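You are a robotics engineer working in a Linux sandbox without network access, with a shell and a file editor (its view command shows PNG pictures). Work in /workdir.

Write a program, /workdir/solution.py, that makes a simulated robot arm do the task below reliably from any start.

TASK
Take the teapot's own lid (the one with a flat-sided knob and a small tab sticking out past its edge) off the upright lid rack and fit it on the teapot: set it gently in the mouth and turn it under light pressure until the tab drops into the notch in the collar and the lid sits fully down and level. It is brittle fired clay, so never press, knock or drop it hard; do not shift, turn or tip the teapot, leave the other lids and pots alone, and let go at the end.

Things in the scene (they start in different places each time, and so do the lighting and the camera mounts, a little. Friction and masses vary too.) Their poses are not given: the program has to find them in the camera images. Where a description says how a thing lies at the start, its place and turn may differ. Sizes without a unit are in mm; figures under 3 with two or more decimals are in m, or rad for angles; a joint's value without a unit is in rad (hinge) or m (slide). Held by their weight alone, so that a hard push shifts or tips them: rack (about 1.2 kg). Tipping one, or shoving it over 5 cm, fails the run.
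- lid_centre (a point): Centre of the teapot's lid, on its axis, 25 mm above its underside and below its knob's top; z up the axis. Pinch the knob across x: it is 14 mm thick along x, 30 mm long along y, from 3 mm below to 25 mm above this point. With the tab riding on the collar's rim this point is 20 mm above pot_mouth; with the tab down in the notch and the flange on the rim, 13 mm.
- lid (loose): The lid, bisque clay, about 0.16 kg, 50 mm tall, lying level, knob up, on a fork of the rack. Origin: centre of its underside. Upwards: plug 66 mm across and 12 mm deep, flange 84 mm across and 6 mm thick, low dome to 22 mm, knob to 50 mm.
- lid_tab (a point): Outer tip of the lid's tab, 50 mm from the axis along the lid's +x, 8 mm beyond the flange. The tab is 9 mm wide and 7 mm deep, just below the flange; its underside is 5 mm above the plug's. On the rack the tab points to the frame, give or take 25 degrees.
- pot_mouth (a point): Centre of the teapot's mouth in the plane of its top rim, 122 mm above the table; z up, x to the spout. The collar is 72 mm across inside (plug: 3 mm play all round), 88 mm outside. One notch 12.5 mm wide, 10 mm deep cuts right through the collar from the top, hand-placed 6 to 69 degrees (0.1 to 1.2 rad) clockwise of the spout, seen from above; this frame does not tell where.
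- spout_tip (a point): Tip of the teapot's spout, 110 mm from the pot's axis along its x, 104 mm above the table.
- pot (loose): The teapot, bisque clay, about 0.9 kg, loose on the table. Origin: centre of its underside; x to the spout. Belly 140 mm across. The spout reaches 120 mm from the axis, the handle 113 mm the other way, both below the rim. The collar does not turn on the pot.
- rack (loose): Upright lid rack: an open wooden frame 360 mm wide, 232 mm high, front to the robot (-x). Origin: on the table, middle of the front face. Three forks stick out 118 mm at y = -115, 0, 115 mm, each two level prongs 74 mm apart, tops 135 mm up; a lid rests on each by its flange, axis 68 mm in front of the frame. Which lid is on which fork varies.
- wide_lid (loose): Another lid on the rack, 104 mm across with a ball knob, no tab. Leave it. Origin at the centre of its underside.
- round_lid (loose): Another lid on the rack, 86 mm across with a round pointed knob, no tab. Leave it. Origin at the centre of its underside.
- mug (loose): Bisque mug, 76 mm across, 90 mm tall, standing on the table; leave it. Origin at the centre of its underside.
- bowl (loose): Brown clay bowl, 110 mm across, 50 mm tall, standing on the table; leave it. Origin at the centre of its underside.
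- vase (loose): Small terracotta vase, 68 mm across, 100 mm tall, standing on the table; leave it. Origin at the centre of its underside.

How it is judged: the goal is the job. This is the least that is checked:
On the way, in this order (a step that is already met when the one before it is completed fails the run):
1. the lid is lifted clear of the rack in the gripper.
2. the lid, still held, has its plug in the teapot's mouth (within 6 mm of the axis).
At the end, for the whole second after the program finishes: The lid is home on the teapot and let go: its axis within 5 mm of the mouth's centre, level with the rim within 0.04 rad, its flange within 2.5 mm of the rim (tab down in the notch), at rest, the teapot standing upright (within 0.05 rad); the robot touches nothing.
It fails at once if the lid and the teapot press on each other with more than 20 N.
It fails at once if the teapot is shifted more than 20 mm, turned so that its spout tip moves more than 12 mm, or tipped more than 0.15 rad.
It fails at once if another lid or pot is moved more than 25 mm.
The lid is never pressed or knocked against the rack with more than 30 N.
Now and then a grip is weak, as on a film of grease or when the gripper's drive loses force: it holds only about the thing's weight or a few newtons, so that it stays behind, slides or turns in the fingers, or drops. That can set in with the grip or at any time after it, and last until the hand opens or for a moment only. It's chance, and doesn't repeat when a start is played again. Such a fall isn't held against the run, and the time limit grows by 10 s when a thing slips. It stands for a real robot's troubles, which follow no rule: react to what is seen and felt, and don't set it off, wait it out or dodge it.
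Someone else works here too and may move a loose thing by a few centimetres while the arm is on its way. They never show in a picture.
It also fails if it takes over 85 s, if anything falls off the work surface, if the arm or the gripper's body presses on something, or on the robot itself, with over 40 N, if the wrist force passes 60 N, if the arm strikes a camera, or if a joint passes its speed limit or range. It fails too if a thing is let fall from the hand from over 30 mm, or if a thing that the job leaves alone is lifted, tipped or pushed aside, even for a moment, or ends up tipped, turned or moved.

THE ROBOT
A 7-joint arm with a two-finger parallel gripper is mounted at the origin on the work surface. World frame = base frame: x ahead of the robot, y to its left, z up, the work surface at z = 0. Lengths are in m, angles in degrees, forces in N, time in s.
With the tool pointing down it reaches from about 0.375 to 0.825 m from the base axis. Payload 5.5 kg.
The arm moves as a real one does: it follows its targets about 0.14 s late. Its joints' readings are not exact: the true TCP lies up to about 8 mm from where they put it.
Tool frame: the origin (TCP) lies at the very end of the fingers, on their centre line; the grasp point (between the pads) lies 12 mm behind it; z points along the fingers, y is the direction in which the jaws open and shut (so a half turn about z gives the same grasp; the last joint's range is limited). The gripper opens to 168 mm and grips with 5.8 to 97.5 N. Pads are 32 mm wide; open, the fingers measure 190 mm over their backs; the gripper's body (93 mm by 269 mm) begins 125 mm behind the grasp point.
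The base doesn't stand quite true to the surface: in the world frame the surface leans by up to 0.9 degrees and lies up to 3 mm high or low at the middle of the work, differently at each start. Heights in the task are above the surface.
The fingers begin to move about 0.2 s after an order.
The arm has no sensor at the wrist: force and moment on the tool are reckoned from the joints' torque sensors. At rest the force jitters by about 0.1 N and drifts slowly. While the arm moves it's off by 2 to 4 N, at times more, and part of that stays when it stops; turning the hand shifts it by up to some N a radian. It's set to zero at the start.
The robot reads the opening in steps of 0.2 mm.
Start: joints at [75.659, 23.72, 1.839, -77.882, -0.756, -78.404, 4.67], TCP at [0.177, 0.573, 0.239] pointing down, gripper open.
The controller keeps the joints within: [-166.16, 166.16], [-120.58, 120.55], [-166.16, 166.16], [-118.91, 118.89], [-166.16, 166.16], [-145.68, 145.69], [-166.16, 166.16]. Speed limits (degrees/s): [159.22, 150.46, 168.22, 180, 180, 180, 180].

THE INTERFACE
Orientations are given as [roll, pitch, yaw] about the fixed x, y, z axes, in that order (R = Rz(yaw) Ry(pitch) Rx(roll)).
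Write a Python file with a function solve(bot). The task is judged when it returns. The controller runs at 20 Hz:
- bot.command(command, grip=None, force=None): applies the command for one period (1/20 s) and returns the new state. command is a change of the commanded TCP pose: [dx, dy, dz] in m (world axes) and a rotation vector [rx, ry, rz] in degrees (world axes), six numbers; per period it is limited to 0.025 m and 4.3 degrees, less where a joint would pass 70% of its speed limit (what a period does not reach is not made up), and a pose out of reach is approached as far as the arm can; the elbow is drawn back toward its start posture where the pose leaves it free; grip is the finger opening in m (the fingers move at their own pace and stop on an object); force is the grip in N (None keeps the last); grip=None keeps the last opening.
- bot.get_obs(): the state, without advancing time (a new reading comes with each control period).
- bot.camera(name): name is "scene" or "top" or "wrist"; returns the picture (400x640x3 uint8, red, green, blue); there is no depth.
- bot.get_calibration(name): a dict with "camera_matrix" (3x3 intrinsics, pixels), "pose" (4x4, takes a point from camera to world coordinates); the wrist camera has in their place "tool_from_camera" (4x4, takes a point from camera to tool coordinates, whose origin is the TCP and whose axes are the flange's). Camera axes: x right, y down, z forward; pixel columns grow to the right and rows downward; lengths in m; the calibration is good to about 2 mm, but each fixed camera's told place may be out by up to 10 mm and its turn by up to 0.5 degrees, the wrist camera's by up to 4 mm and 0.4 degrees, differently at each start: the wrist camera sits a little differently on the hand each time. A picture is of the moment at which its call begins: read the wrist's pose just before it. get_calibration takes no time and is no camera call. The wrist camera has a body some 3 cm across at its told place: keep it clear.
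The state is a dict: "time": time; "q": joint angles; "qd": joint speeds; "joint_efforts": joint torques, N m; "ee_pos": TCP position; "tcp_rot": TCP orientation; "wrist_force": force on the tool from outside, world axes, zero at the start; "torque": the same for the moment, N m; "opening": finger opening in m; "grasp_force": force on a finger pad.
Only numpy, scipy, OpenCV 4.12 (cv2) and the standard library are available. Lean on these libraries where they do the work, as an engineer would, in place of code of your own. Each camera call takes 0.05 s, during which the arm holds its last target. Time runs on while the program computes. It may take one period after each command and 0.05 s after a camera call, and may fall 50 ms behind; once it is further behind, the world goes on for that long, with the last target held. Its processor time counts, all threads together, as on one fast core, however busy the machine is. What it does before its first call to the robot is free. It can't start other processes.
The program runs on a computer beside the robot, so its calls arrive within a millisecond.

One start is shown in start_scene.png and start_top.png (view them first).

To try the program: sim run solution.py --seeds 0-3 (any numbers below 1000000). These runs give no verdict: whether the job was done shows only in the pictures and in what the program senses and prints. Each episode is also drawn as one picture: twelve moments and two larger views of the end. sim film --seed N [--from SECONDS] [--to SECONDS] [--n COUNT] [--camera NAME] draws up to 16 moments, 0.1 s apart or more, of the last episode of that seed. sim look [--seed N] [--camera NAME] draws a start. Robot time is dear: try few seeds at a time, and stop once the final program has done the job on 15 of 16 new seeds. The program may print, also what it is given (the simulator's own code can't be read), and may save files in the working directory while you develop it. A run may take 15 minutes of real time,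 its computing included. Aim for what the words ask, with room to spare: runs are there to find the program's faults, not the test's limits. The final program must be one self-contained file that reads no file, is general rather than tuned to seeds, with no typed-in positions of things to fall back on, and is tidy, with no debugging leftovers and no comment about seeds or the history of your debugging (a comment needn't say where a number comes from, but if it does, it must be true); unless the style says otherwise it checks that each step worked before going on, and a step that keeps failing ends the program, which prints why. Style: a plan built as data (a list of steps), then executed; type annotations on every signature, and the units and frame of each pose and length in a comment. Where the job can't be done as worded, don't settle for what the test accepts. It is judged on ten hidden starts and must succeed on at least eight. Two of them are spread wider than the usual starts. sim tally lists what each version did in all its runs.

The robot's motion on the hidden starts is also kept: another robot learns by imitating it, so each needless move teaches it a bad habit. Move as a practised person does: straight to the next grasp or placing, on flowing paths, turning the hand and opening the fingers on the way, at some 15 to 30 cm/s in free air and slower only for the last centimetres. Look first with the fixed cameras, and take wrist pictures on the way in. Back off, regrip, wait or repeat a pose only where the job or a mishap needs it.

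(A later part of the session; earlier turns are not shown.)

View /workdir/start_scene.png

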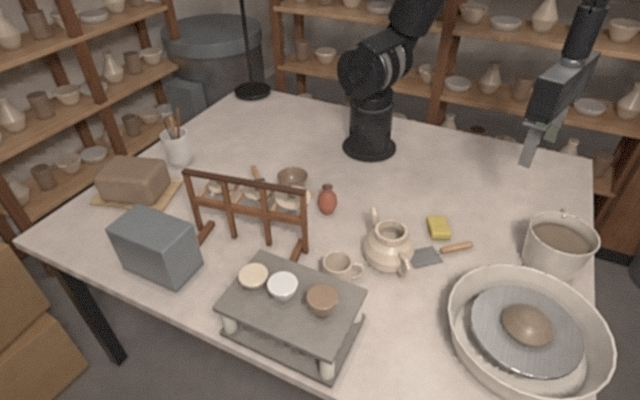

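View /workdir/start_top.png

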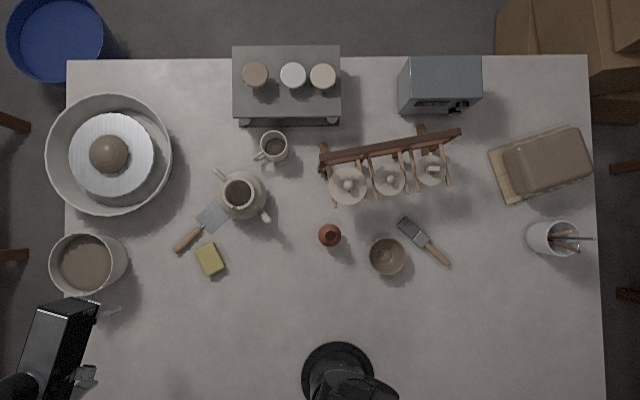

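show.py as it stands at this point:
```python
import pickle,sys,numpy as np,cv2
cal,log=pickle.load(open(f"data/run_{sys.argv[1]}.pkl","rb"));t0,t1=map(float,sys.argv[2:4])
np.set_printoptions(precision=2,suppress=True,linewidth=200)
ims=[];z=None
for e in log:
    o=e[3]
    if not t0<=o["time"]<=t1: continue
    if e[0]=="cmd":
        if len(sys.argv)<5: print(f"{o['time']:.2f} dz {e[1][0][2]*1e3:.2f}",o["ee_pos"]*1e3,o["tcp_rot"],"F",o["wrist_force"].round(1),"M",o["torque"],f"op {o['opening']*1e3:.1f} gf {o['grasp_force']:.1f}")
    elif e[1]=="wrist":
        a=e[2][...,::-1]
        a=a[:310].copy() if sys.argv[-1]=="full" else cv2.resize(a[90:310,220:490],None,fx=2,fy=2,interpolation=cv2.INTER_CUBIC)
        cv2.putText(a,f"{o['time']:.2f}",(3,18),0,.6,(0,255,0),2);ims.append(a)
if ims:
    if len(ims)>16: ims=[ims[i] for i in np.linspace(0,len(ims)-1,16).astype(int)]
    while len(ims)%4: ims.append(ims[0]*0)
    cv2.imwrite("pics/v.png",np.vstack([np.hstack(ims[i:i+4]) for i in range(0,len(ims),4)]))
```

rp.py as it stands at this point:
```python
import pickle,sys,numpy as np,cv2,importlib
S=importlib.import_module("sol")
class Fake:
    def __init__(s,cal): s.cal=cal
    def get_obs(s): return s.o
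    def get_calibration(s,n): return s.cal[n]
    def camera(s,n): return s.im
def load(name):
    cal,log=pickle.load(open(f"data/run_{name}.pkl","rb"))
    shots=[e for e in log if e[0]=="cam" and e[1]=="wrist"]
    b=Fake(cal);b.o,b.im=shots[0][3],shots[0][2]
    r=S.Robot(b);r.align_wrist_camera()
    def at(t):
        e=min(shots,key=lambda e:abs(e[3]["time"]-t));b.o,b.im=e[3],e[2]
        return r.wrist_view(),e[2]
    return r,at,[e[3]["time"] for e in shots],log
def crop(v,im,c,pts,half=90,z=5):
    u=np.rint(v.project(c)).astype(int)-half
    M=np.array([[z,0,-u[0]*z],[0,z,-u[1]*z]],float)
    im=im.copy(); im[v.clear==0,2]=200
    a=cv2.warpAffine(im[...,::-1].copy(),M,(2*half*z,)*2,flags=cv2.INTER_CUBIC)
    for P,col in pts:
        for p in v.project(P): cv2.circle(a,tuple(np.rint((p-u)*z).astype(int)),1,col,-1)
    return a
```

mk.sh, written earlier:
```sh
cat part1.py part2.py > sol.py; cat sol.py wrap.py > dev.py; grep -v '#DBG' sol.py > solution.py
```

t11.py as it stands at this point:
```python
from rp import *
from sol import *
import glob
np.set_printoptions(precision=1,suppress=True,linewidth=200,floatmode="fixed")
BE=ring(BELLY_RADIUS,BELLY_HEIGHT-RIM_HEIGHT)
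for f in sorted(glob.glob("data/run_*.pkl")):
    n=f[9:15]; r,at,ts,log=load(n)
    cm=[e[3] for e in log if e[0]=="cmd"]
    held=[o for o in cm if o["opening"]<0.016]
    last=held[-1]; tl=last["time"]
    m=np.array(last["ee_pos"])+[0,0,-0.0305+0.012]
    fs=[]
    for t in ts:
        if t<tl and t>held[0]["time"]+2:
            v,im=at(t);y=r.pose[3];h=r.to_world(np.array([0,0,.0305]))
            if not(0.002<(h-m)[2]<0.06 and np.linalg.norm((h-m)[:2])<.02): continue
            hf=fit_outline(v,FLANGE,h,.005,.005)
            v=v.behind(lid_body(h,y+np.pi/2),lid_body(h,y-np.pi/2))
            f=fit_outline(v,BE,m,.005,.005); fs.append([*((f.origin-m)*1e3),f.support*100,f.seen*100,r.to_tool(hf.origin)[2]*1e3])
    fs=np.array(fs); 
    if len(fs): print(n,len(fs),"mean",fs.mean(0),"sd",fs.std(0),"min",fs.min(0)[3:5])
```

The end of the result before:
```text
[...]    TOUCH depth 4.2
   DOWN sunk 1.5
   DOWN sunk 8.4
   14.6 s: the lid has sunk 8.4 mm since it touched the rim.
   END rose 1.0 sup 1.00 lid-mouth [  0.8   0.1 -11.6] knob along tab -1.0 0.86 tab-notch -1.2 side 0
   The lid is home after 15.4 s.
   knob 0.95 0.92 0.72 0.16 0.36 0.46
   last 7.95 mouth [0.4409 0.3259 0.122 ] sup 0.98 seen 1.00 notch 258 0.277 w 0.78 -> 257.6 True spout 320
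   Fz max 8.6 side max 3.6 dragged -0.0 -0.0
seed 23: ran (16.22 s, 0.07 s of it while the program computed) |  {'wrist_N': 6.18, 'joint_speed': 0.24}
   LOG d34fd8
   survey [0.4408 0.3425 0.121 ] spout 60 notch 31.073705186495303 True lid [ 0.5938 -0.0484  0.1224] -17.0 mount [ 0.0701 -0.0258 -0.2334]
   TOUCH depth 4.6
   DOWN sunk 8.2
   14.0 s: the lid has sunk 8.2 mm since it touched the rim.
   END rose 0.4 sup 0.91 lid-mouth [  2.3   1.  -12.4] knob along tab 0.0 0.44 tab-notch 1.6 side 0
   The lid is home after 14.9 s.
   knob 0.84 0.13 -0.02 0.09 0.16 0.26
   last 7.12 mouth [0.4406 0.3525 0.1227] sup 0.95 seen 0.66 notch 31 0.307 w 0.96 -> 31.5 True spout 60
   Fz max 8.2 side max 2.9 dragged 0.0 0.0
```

```bash
cd /workdir && awk '/^seed 20: /,/let go/' out.txt | cut -c1-110 | awk '!/feel/ || NR%2==0'; python3 show.py fa4779 7.5 15.3 q
```

View /workdir/pics/v.png

```text
seed 20: ran (30.82 s, 0.07 s of it while the program computed)
  peaks (forces smoothed over 0.04 s; joint_speed as a share of its limit): {'wrist_N': 12.42, 'joint_speed': 
  printed:
    LOG fa4779
    survey [0.4453 0.2316 0.1204] spout 148 notch 120.24195345227774 True lid [ 0.4848 -0.1047  0.1222] 3.0000
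    1.27 mouth [0.4472 0.2468 0.1197] sup 0.96 seen 0.78 notch 119 0.732 w 0.19 -> 119.6 True spout 148
    1.47 mouth [0.4475 0.2472 0.1205] sup 0.94 seen 1.00 notch 120 0.658 w 0.33 -> 119.6 True spout 148
    1.67 mouth [0.4479 0.2472 0.121 ] sup 0.93 seen 1.00 notch 120 0.524 w 0.54 -> 119.6 True spout 148
    1.87 mouth [0.4484 0.2473 0.1216] sup 0.93 seen 0.81 notch 120 0.400 w 0.77 -> 119.9 True spout 148
    2.07 mouth [0.4491 0.2471 0.1219] sup 0.92 seen 1.00 notch 120 0.342 w 0.93 -> 120.0 True spout 148
    2.27 mouth [0.4496 0.247  0.1226] sup 0.92 seen 1.00 notch 120 0.303 w 0.93 -> 119.9 True spout 148
    2.47 mouth [0.4502 0.2466 0.1235] sup 0.92 seen 1.00 notch 120 0.333 w 0.76 -> 119.8 True spout 148
    2.67 mouth [0.4508 0.2463 0.1237] sup 0.96 seen 1.00 notch 120 0.269 w 0.54 -> 119.8 True spout 148
    3.07 lid [ 0.493  -0.0934  0.1261] sup 0.94 seen 0.69 tab 0.0 knob 0.79
    3.27 lid [ 0.4935 -0.0937  0.1281] sup 0.97 seen 1.00 tab 2.2 knob 0.85
    3.47 lid [ 0.4934 -0.0942  0.1279] sup 0.97 seen 0.98 tab 2.8 knob 0.85
    3.67 lid [ 0.4932 -0.0946  0.1275] sup 0.94 seen 0.86 tab 1.4 knob 0.81
    3.87 lid [ 0.493  -0.0949  0.1278] sup 0.94 seen 0.78 tab 17.8 knob 0.05
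    4.07 lid [ 0.4925 -0.095   0.1273] sup 0.97 seen 0.66 tab -3.2 knob -0.11
    4.27 lid [ 0.4925 -0.0952  0.1275] sup 0.94 seen 0.57 tab 3.8 knob 0.06
    4.47 lid [ 0.4921 -0.0951  0.1259] sup 0.98 seen 0.46 tab 2.8 knob 0.28
    5.22 held [ 0.4  0.2 28.1] sup 0.95 open 0.0139 F 24.9
    5.42 held [ 0.4  0.1 27.2] sup 0.81 open 0.0139 F 24.9
    5.62 held [ 0.4  0.2 27.9] sup 0.83 open 0.0139 F 24.9
    5.82 held [ 0.4  0.3 27.3] sup 0.86 open 0.0139 F 24.9
    6.02 held [ 0.3  0.3 27.4] sup 0.81 open 0.0139 F 24.9
    6.22 held [ 1.  -0.3 28.5] sup 0.84 open 0.0139 F 24.9
    6.42 held [ 1.1 -0.4 28.4] sup 0.86 open 0.0139 F 24.9
    6.62 held [ 1.2 -0.4 27.8] sup 0.88 open 0.0139 F 24.9
    6.82 held [ 1.1 -0.4 27.3] sup 0.93 open 0.0139 F 24.9
    7.02 held [ 1.  -0.4 27.3] sup 0.93 open 0.0139 F 24.9
    7.02 mouth [0.4505 0.2458 0.1227] sup 0.92 seen 1.00 notch 119 0.176 w 0.58 -> 119.7 True spout 148
    7.22 held [ 0.8 -0.  30. ] sup 0.97 open 0.0139 F 24.9
    7.22 mouth [0.4502 0.2459 0.1224] sup 0.90 seen 0.78 notch 119 0.301 w 0.77 -> 119.6 True spout 148
    7.42 held [ 1.2 -0.6 26.6] sup 0.95 open 0.0139 F 24.9
    7.42    belly [ 1.1  0.1 -0.2] sup 0.91 seen 0.62 doubt [1.9 1.9 3.3]
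    7.62 held [ 1.2 -0.6 27. ] sup 0.81 open 0.0139 F 24.9
    7.62    belly [ 0.5 -0.1  0.6] sup 0.96 seen 0.52 doubt [1.8 1.8 2.9]
    7.82 held [ 0.8  0.  29.4] sup 0.75 open 0.0139 F 24.9
    7.82    belly [ 0.2 -0.5  1.3] sup 0.90 seen 0.53 doubt [1.7 1.7 2.7]
    8.02 held [-0.4  0.1 28.4] sup 0.91 open 0.0139 F 24.9
    8.02    belly [ 0.4 -0.5  1.5] sup 0.85 seen 0.53 doubt [1.6 1.6 2.4]
    8.22 held [ 0.5 -0.4 32.9] sup 0.84 open 0.0139 F 24.9
    8.22    belly [ 0.3 -0.3  0.2] sup 0.88 seen 0.56 doubt [1.3 1.3 2.1]
    8.42 held [ 0.4 -0.2 34.9] sup 0.80 open 0.0139 F 6.0
    8.42 SLID
    8.42    belly [ 0.2 -0.3  0.4] sup 0.89 seen 0.60 doubt [1.  1.  1.7]
    8.62 held [ 0.6 -0.1 33.6] sup 0.83 open 0.0139 F 6.0
    8.62    belly [ 0.3 -0.2  0.3] sup 0.76 seen 0.61 doubt [0.8 0.8 1.4]
    8.72 held [ 0.6 -0.1 33.5] sup 0.81 open 0.0139 F 6.0
    8.72    belly [-0.2 -0.2  0.7] sup 0.87 seen 0.60 doubt [0.6 0.6 1.1]
      feel 8.82 tgt 0.30 d -4.92 off [-1.2 -0.5] tab -11.7 F [-0.1 -0.5  0.3]
      feel 8.92 tgt -0.49 d -4.69 off [-1.  -0.3] tab -11.7 F [-1.3 -0.9  0.5]
      feel 9.02 tgt -0.57 d -3.82 off [-0.4  0. ] tab -11.7 F [-0.1 -1.6  0.4]
    9.02 held [ 0.7 -0.1 33. ] sup 0.85 open 0.0139 F 6.0
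    9.02    belly [-0.  -0.1 -0.6] sup 0.84 seen 0.63 doubt [0.6 0.6 0.9]
      feel 9.17 tgt -0.37 d -2.67 off [0.  0.2] tab -11.7 F [-0.6 -0.5  0.1]
      feel 9.27 tgt -0.38 d -1.99 off [0.2 0.5] tab -11.7 F [-1.1  1.1  0.7]
    9.32 held [ 0.6 -0.2 33.3] sup 0.88 open 0.0139 F 6.0
    9.32    belly [ 0.1  0.1 -0.8] sup 0.75 seen 0.67 doubt [0.6 0.6 0.9]
      feel 9.42 tgt -0.44 d -1.25 off [0.2 0.4] tab -11.7 F [ 0.2 -0.7  2.2]
      feel 9.52 tgt -0.56 d -0.67 off [0.4 0.6] tab -11.7 F [0.6 0.7 1.5]
      feel 9.62 tgt -0.57 d 0.02 off [0.4 0.7] tab -11.7 F [0.6 0.  0.7]
      feel 9.72 tgt -0.55 d 0.74 off [0.5 0.6] tab -11.7 F [ 1.1 -0.3  0.4]
      feel 9.82 tgt -0.56 d 1.43 off [0.5 0.6] tab -11.7 F [-0.1 -0.6 -0.1]
      feel 9.92 tgt -0.53 d 2.07 off [0.6 0.7] tab -11.7 F [-0.4 -0.1  0.7]
      feel 10.02 tgt -0.45 d 2.67 off [0.6 0.7] tab -11.7 F [-0.8 -0.3  0.2]
      feel 10.12 tgt -0.34 d 3.20 off [0.6 0.6] tab -11.7 F [-0.6 -0.6 -0. ]
      feel 10.22 tgt -0.27 d 3.67 off [0.5 0.6] tab -11.7 F [-0.1  0.6 -0.4]
      feel 10.32 tgt -0.23 d 4.11 off [0.4 0.5] tab -11.7 F [ 0.1  0.7 -0.7]
      feel 10.42 tgt -0.20 d 4.55 off [0.3 0.4] tab -11.7 F [-0.   0.2  0.1]
      feel 10.52 tgt -0.14 d 5.01 off [0.3 0.4] tab -11.7 F [-0.4  0.2 -1.2]
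      feel 10.62 tgt -0.07 d 5.47 off [0.2 0.3] tab -11.7 F [ 0.1  0.1 -0.7]
      feel 10.72 tgt -0.02 d 5.92 off [0.1 0.3] tab -11.7 F [ 0.   0.2 -0.3]
      feel 10.82 tgt 0.02 d 6.36 off [0.  0.2] tab -11.7 F [-0.7 -0.3  0.3]
      feel 10.92 tgt 0.05 d 6.80 off [-0.   0.2] tab -11.7 F [-0.8  0.5  0.3]
      feel 11.02 tgt 0.07 d 7.22 off [-0.1  0.2] tab -11.7 F [-1.1  0.1  0.6]
      feel 11.12 tgt 0.09 d 7.63 off [-0.1  0.2] tab -11.7 F [-1.9 -1.4  0.8]
      feel 11.22 tgt 0.10 d 8.04 off [-0.1  0.1] tab -11.7 F [-1.6 -0.8  1.1]
      feel 11.32 tgt 0.10 d 8.45 off [-0.1  0.1] tab -11.7 F [-0.9 -0.5  1.5]
    11.37 held [ 0.7 -0.1 32. ] sup 0.92 open 0.0139 F 6.0
      feel 11.52 tgt -0.15 d 8.87 off [0.2 0.3] tab -11.7 F [0.2 0.1 0.2]
      feel 11.62 tgt -0.24 d 9.19 off [0.3 0.4] tab -11.7 F [ 0.6 -0.   3.6]
    TOUCH depth 9.3
    11.67 held [ 0.8 -0.2 32. ] sup 0.88 open 0.0141 F 6.0
      dragged 0.0
      feel 11.77 tgt 0.43 d 9.22 off [0.4 0.3] tab -11.7 F [0.  0.1 4.9]
      feel 11.87 tgt 0.35 d 9.15 off [0.5 0.4] tab -11.2 F [0.7 1.  3.6]
    11.87 held [ 0.8 -0.2 31.8] sup 0.86 open 0.0139 F 13.7
      dragged 0.0
      feel 12.02 tgt 0.35 d 9.04 off [0.5 0.4] tab -10.1 F [ 0.8 -0.2  3.5]
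    12.07 held [ 0.8 -0.2 32. ] sup 0.90 open 0.0139 F 13.7
      dragged 0.0
      feel 12.17 tgt 0.32 d 8.93 off [0.6 0.5] tab -8.8 F [ 1.1 -1.1  3. ]
      feel 12.27 tgt 0.43 d 9.02 off [0.3 1.3] tab -7.8 F [ 0.5 -1.8  4.3]
    12.27 held [ 0.9 -0.  31.4] sup 0.95 open 0.0139 F 13.7
      dragged 0.0
      feel 12.42 tgt 0.59 d 8.65 off [0.3 1.9] tab -6.5 F [0.2 0.9 4.4]
    12.47 held [ 0.7  0.  30.9] sup 0.95 open 0.0139 F 13.7
      dragged 0.0
      feel 12.57 tgt 0.64 d 8.18 off [0.8 1.7] tab -5.2 F [0.3 2.2 4. ]
      feel 12.67 tgt 0.74 d 8.28 off [0.9 1.2] tab -4.2 F [1.5 2.1 6.3]
    12.67 held [ 0.7 -0.2 31.5] sup 0.95 open 0.0139 F 13.8
      dragged 0.0
      feel 12.82 tgt 0.74 d 8.25 off [0.6 0.6] tab -2.9 F [1.7 1.5 3.6]
    12.87 held [ 0.9 -0.2 31.5] sup 0.90 open 0.0139 F 13.7
      dragged 0.0
      feel 12.97 tgt 0.52 d 8.26 off [0.2 0.3] tab -1.6 F [-0.5  0.8 -1.3]
      feel 13.07 tgt -0.42 d 8.45 off [-0.1  0.1] tab -0.9 F [-0.2  1.5 -0.4]
    13.07 held [ 0.8 -0.1 31.4] sup 0.91 open 0.0139 F 13.7
      dragged -0.5
      feel 13.22 tgt -0.80 d 8.79 off [0.2 0.3] tab -0.4 F [ 0.2  1.3 -1.5]
    13.27 held [ 0.8 -0.1 31.1] sup 0.88 open 0.0139 F 13.7
      dragged -0.5
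      feel 13.37 tgt -1.27 d 8.93 off [0.7 0.7] tab -0.3 F [-1.8  1.6 -1. ]
      feel 13.47 tgt -1.52 d 9.06 off [1.1 0.3] tab -0.3 F [-2.2  1.5 -0.1]
    13.47 held [ 0.7 -0.2 31. ] sup 0.92 open 0.0139 F 13.7
      dragged -0.5
      feel 13.62 tgt -1.01 d 9.96 off [ 1.4 -0.6] tab -0.3 F [-2.5  0.6  0.3]
    13.67 held [ 0.7 -0.2 31. ] sup 0.88 open 0.0139 F 13.7
      dragged -0.5
      feel 13.77 tgt -0.58 d 11.06 off [0.7 0.1] tab -0.3 F [-0.1  0.4 -0.7]
      feel 13.87 tgt -0.61 d 11.63 off [0.6 0.4] tab -0.3 F [-0.7  1.1 -0.2]
      feel 13.97 tgt -0.46 d 12.38 off [0.4 0.5] tab -0.3 F [-0.8  0.2 -0.3]
      feel 14.07 tgt -0.12 d 13.02 off [0.3 0.5] tab -0.3 F [-0.2  0.6 -1.8]
      feel 14.17 tgt 0.02 d 13.46 off [0.3 0.5] tab -0.3 F [ 0.8  0.8 -1.6]
      feel 14.27 tgt 0.03 d 13.77 off [0.3 0.5] tab -0.3 F [ 0.4  1.3 -0.2]
      feel 14.37 tgt -0.04 d 14.00 off [0.2 0.5] tab -0.3 F [-0.4  2.6  3.8]
    DOWN sunk 4.7
    14.4 s: the lid has sunk 4.7 mm since it touched the rim.
      feel 14.52 open 0.0141 d 14.05 F [1.1 2.4 2.7]
      feel 14.62 open 0.0188 d 13.88 F [-0.2  1.3  1.2]
    END rose 6.5 sup 0.95 lid-mouth [-0.3  0.3 -7.5] knob along tab 1.0 0.35 tab-notch -0.3 side 0
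    15.2 s, let go: the lid does not sit fully down
```

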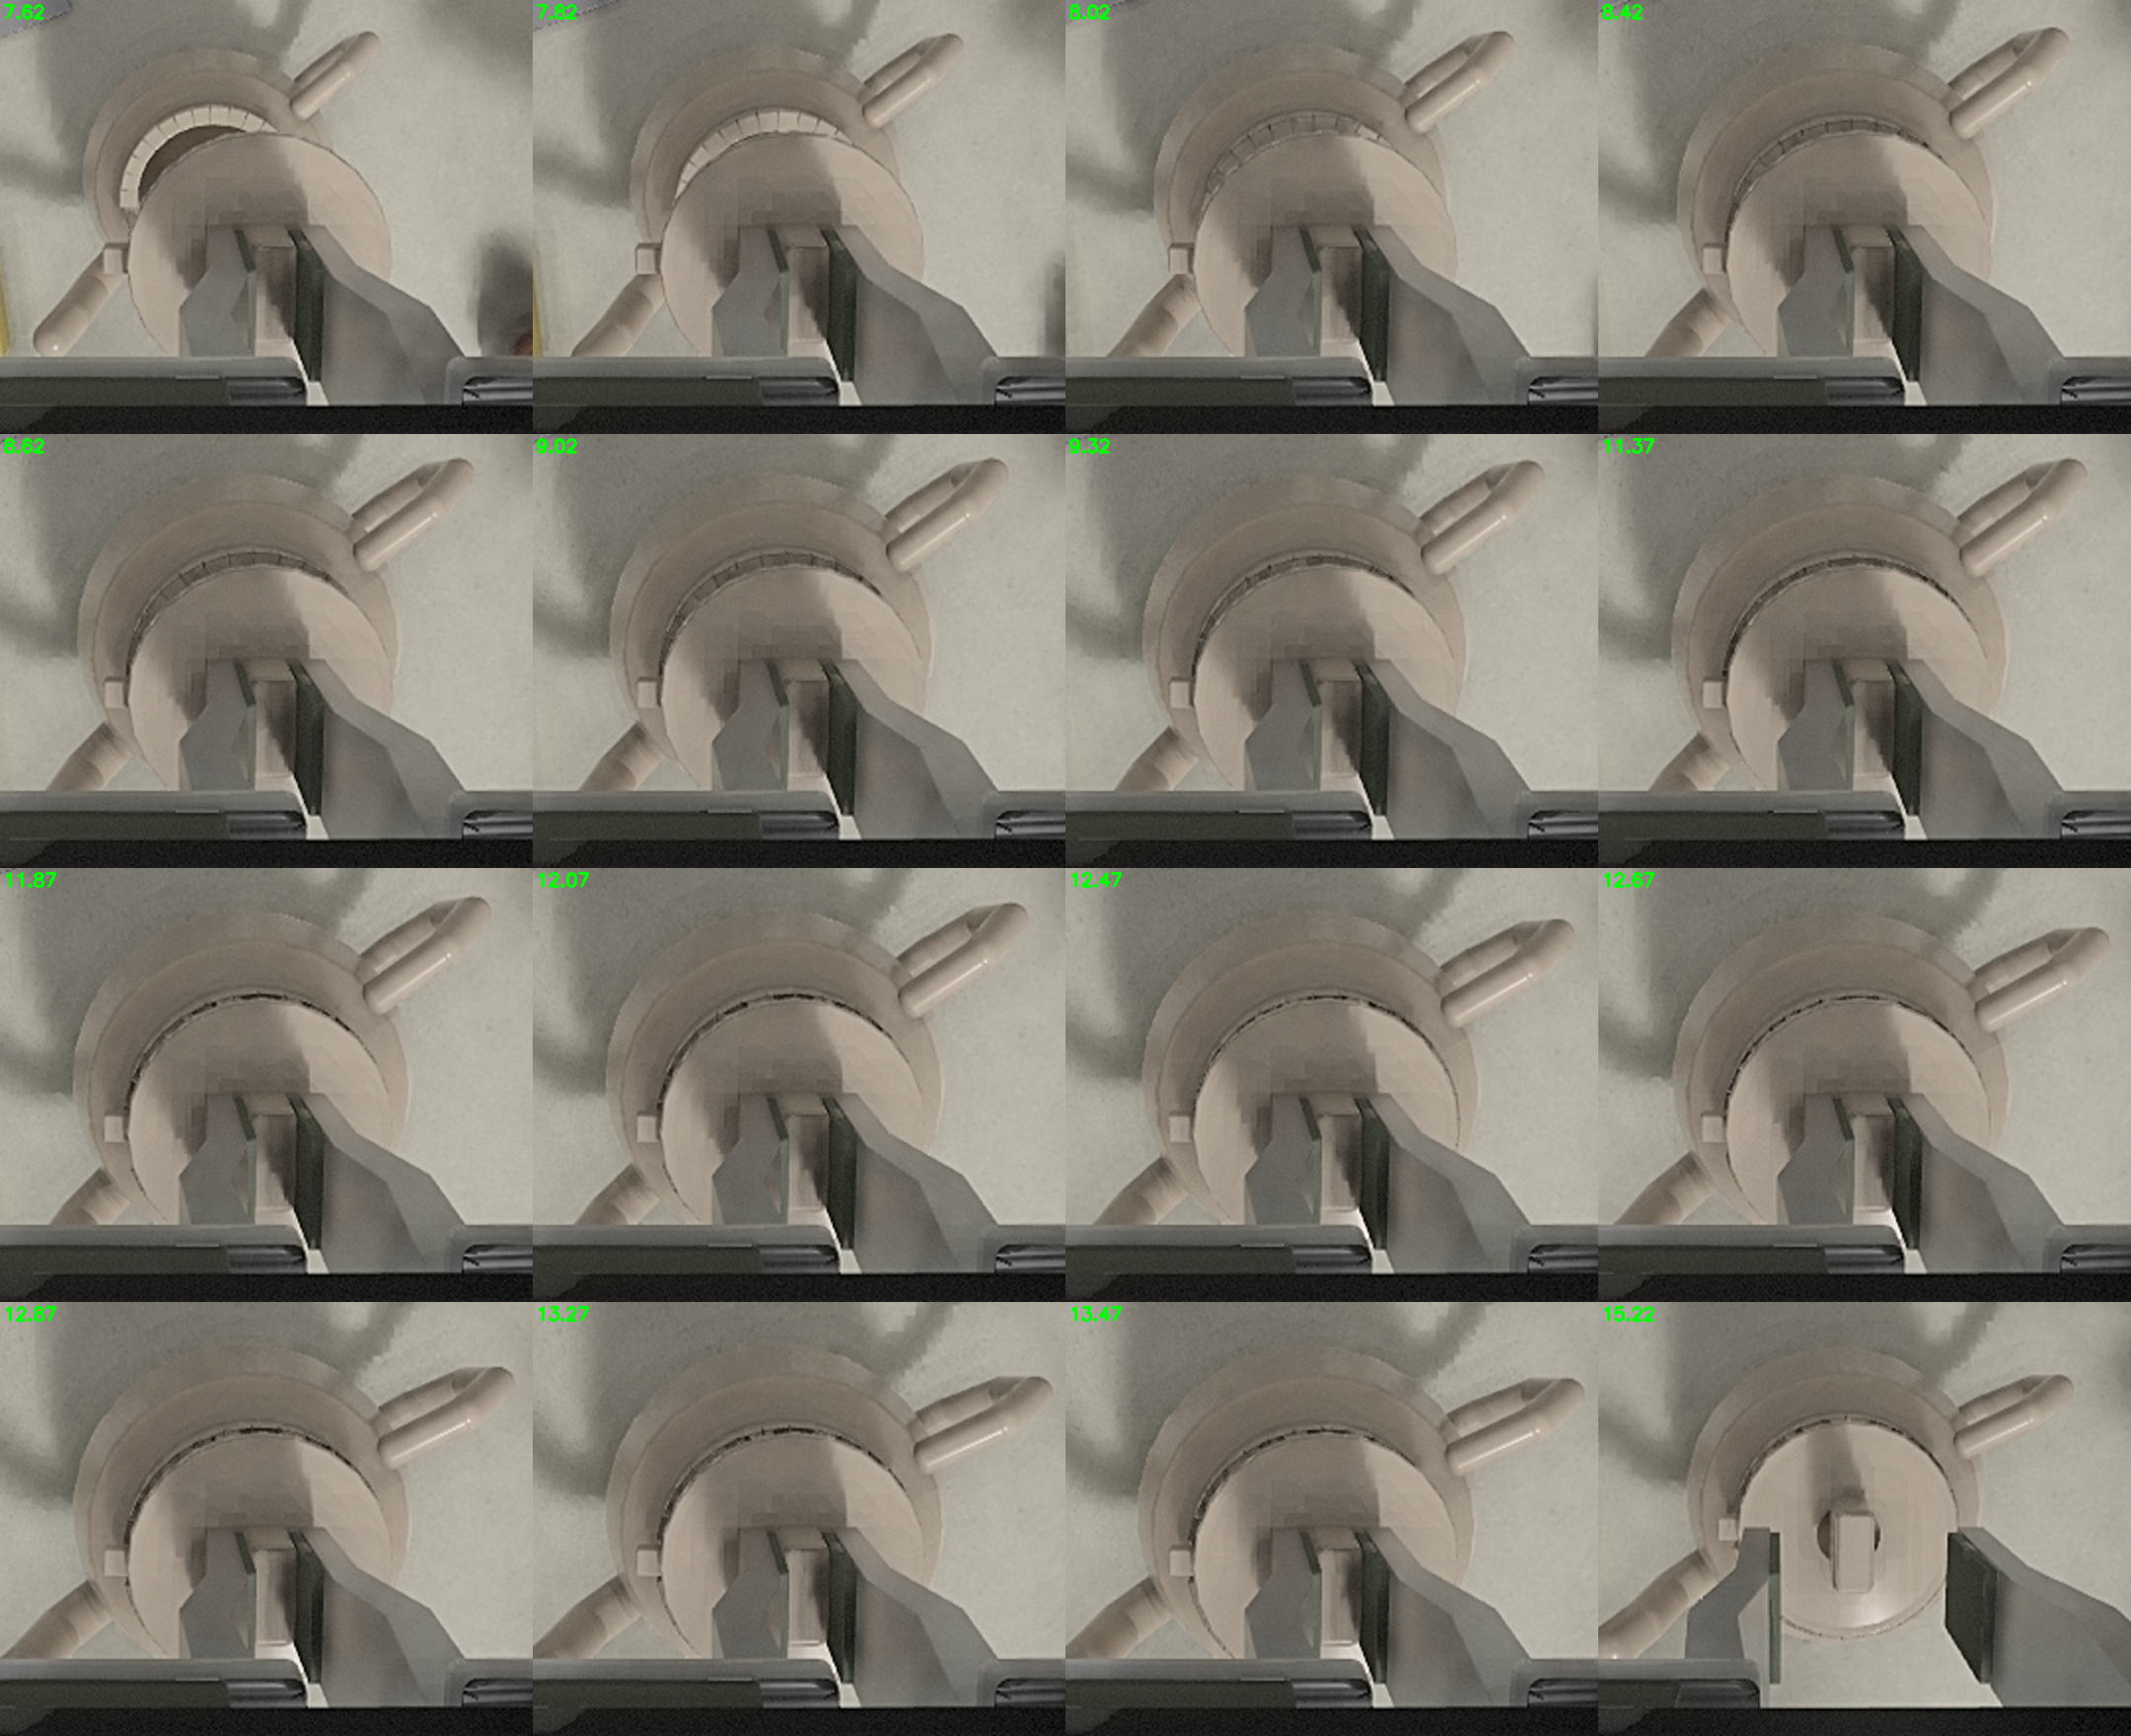

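```bash
cd /workdir && cat > t12.py <<'E'
from rp import *
from sol import *
import glob
cols=[]
for f in sorted(glob.glob("data/run_*.pkl")):
    n=f[9:15]
    try: r,at,ts,log=load(n)
    except Exception: continue
    P=[]
    for t in ts:
        v,im=at(t)
        if 0.012<r.state["opening"]<0.0175 and len(P)<60:
            pts=np.array([[[x,y,-0.019] for y in np.linspace(-0.005,0.002,8)] for x in np.arange(0.03,-0.03,-0.00025)])
            P.append(v.sample(v.project(r.to_world(pts)))[...,0].mean(1))
    if not P: continue
    P=np.array(P).T; g=np.abs(gaussian_filter1d(P,1.5,axis=0,order=1))
    a=np.clip(g/0.03*255,0,255).astype(np.uint8); a=np.pad(a,((0,0),(0,62-a.shape[1])))
    a=cv2.resize(a,None,fx=4,fy=2,interpolation=cv2.INTER_NEAREST); cv2.putText(a,n,(2,14),0,.5,255);cols.append(a)
while len(cols)%7: cols.append(cols[0]*0)
cv2.imwrite("pics/v.png",np.vstack([np.hstack(cols[i:i+7]) for i in range(0,len(cols),7)]))
print(r.wrist_matrix)
E
python3 t12.py
```

View /workdir/pics/v.png

```text
[[413.03091247   0.         311.41948574]
 [  0.         413.03091247 193.23862271]
 [  0.           0.           1.        ]]
```

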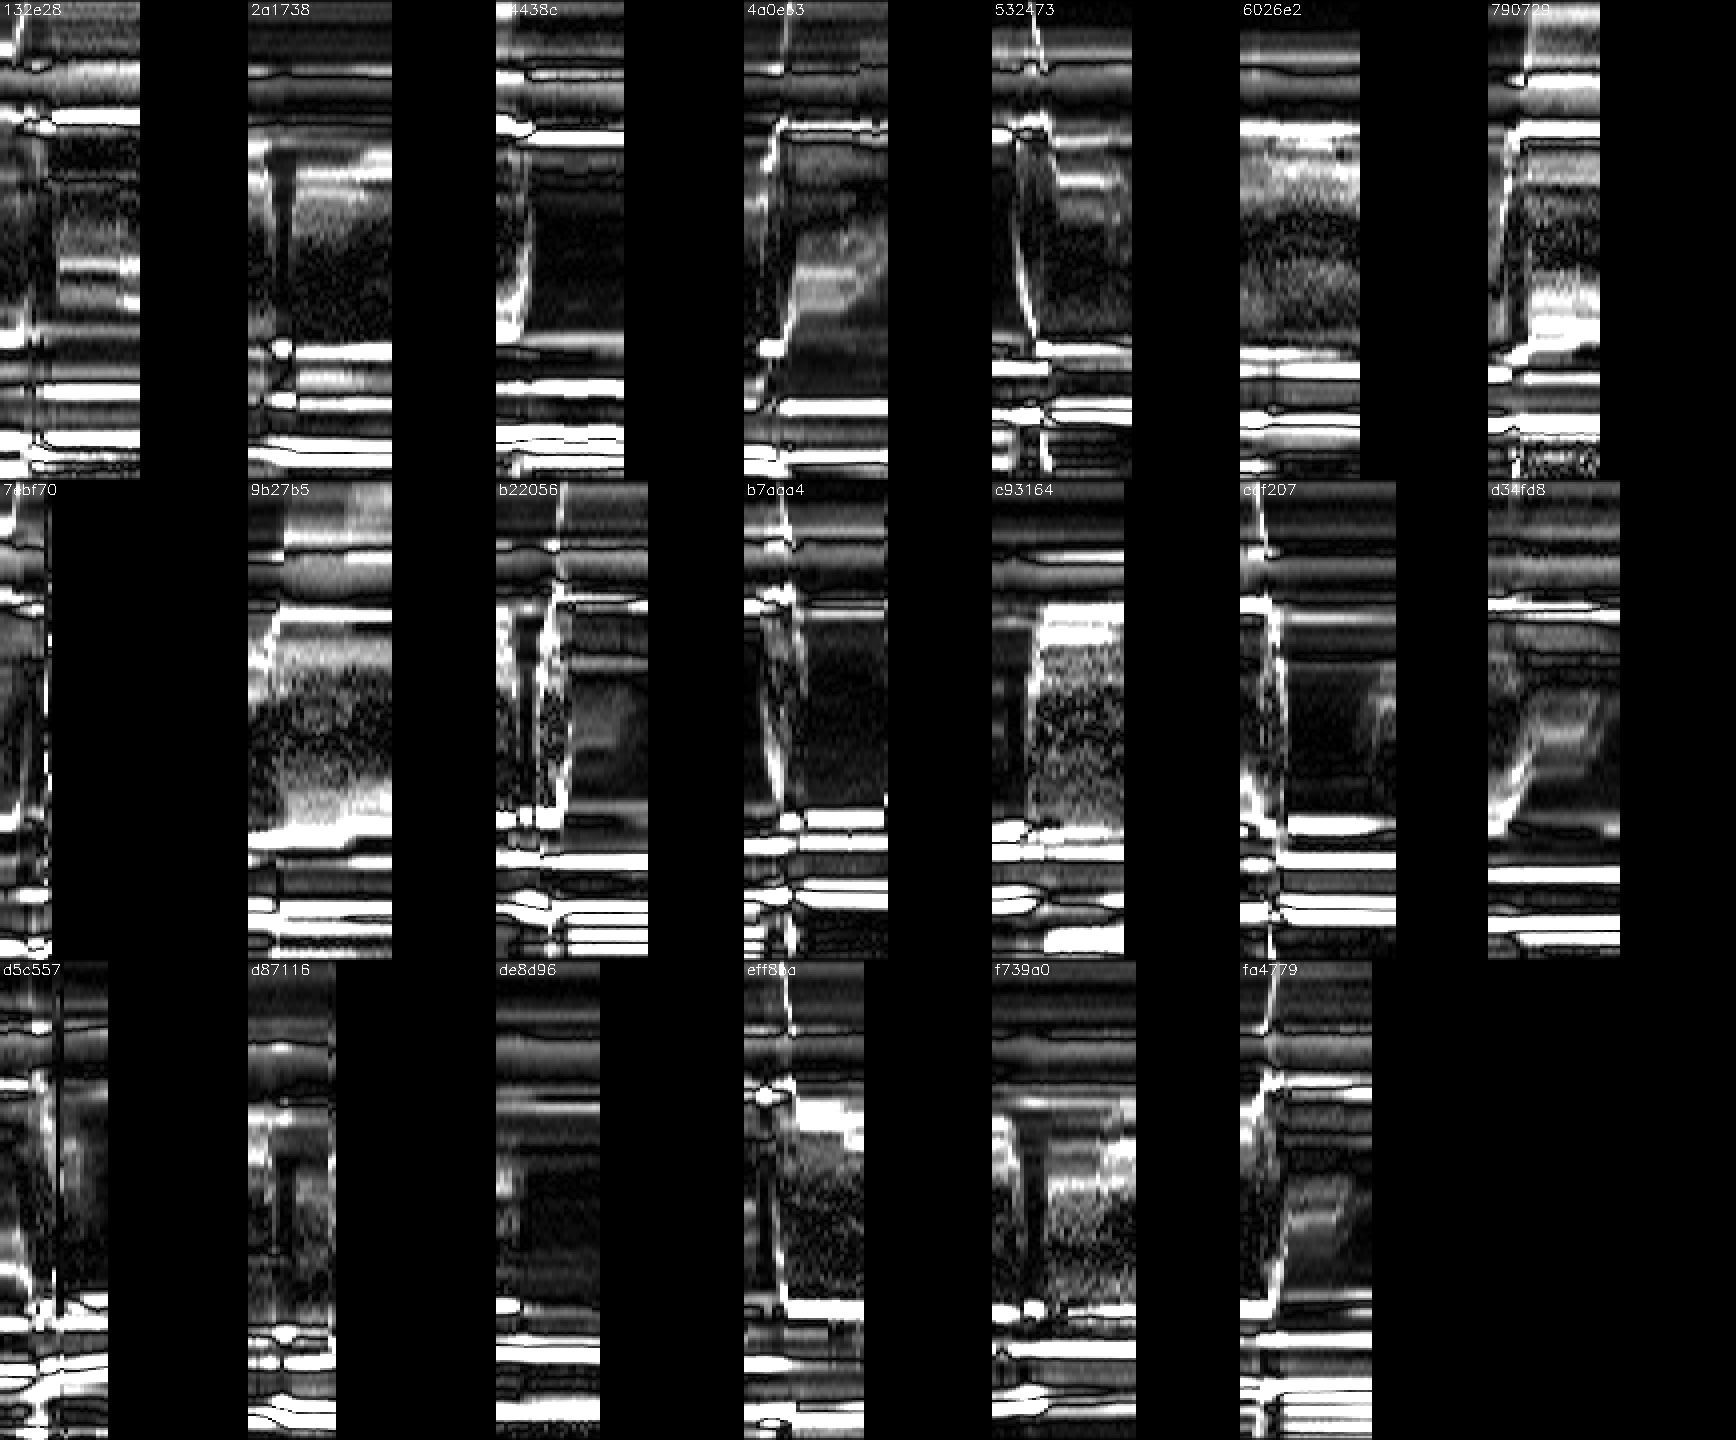

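```bash
cd /workdir && cat >> part1.py <<'E'


def knob_edges(view: View, tool: Array, lid: Array, slides: Array) -> Array:
    """Edges along the knob's top for a lid held at `lid` (m, tool), one row for each slide (m) along tool z.

    `tool` is the 4x4 pose of the tool in the world (m).
    """
    along, across = np.meshgrid(np.linspace(-0.019, 0.019, 77), np.linspace(-0.005, 0.002, 6))
    top = lid + np.stack([along, across, np.full_like(along, -KNOB_TOP)], axis=-1)
    points = (top + slides[:, None, None, None] * UP).reshape(len(slides), -1, 3) @ tool[:3, :3].T + tool[:3, 3]
    light = view.sample(view.project(points))[..., 0].reshape(len(slides), *along.shape).mean(axis=1)
    return np.tanh(gaussian_filter1d(light, 1.0, axis=1, order=1) / 0.06)
E
sh mk.sh; cat > t13.py <<'E'
from rp import *
from sol import *
import glob
np.set_printoptions(precision=1,suppress=True,linewidth=250)
S=np.arange(-0.012,0.0121,0.0005)
for f in sorted(glob.glob("data/run_*.pkl")):
    n=f[9:15]
    try: r,at,ts,log=load(n)
    except Exception: continue
    held=[e[3] for e in log if e[0]=="cmd" and 0.012<e[3]["opening"]<0.016]
    m=np.array(held[-1]["ee_pos"]);ref=None;out=[];q=[];h=np.array([0,0,.0305])
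    for t in ts:
        v,im=at(t)
        if 0.012<r.state["opening"]<0.0175 and np.linalg.norm(r.pose[:3]-m)<0.072:
            if ref is None: ref=knob_edges(v,r.tool,h,np.zeros(1))[0];continue
            c=np.mean((knob_edges(v,r.tool,h,S)-ref)**2,axis=1)
            out.append(S[c.argmin()]*1e3);q.append(c.min()/c[24])
        elif ref is not None: break
    print(n,np.array(out)[:34],"minq %.2f"%min(q,default=1))
E
python3 t13.py
```

```text
132e28 [ 0.   0.   0.   0.   0.   0.   0.   0.   0.   0.   0.   0.   0.  -0.5 -0.5 -0.5 -0.5] minq 0.86
2a1738 [0.  0.  0.  0.  0.  0.  0.  0.  0.  0.  0.  0.  0.  0.  0.  0.  0.  0.  0.  0.5 0. ] minq 1.00
34438c [ 0.   0.   0.   0.   0.   0.   0.  -0.5  0.   0.   0.   0.   0.   0.  -0.5 -0.5 -0.5 -0.5] minq 0.88
4a0eb3 [ 0.   0.5  0.   0.5  0.   0.5  0.5  0.5  0.5  0.5  0.5 -0.5 -0.5  0.   0.   0.  -1.5 -1.   0.   0. ] minq 0.78
532473 [ 0.   0.   0.   0.   0.   0.   0.   0.  -0.5 -0.5  0.  -0.5 -0.5 -1.  -1.  -1. ] minq 0.82
6026e2 [ 0.   0.   0.   0.   0.  -0.5 -0.5 -0.5  0.   0.  -0.5 -0.5 -0.5 -0.5 -0.5 -0.5] minq 0.85
790729 [0. 0. 0. 0. 0. 0. 0. 0. 0. 0. 0. 0. 0. 0. 0.] minq 1.00
7ebf70 [-9.5  4.5] minq 0.64
9b27b5 [0.  0.  0.  0.  0.  0.  0.  0.  0.  0.  0.  0.5 1.  1.5 2.  2.5 2.5 2.5 2.5 3.  2.5 3.  2.5] minq 0.67
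b22056 [0. 0. 0. 0. 0. 0. 0. 0. 0. 0. 0. 0. 0. 0. 0. 0.] minq 1.00
b7aaa4 [ 0.   0.   0.   0.   0.   0.  -0.5  0.   0.   0.   0.   0.   0.   0.   0.   1. ] minq 0.69
c93164 [ 0.   0.   0.   0.   0.   0.   0.   0.   0.   0.   0.   0.   0.   0.  -0.5  0. ] minq 0.99
ccf207 [0.  0.  0.  0.  0.  0.  0.  0.  0.  0.  0.  0.  0.  0.  0.  0.  0.  0.5 0.5 0.5 0.5 0.5] minq 0.97
d34fd8 [0.  0.  0.  0.  0.  0.  0.  0.  0.  0.  0.  0.  0.  0.  0.  0.  0.5 0. ] minq 1.00
d5c557 [] minq 1.00
d87116 [ 0.   0.   0.   0.   0.  11.5  4.5] minq 0.78
de8d96 [ 0.   0.   0.   0.   0.   0.   0.   0.   0.   0.   0.   0.  -0.5  0. ] minq 0.99
eff8ba [ 0.   0.   0.   0.   0.  -0.5  0.  -0.5 -0.5 -0.5 -0.5 -0.5  0.  -0.5] minq 0.90
f739a0 [ 0.   0.   0.   0.   0.   0.   0.   0.   0.  -0.5 -0.5  0.   0.   0.   0.   0.   0.   0. ] minq 0.98
fa4779 [0.  0.  0.  0.  0.  0.  0.  0.  0.  0.  0.  0.  0.  0.5 0.5 0.5 0.5 0.5] minq 0.96
```

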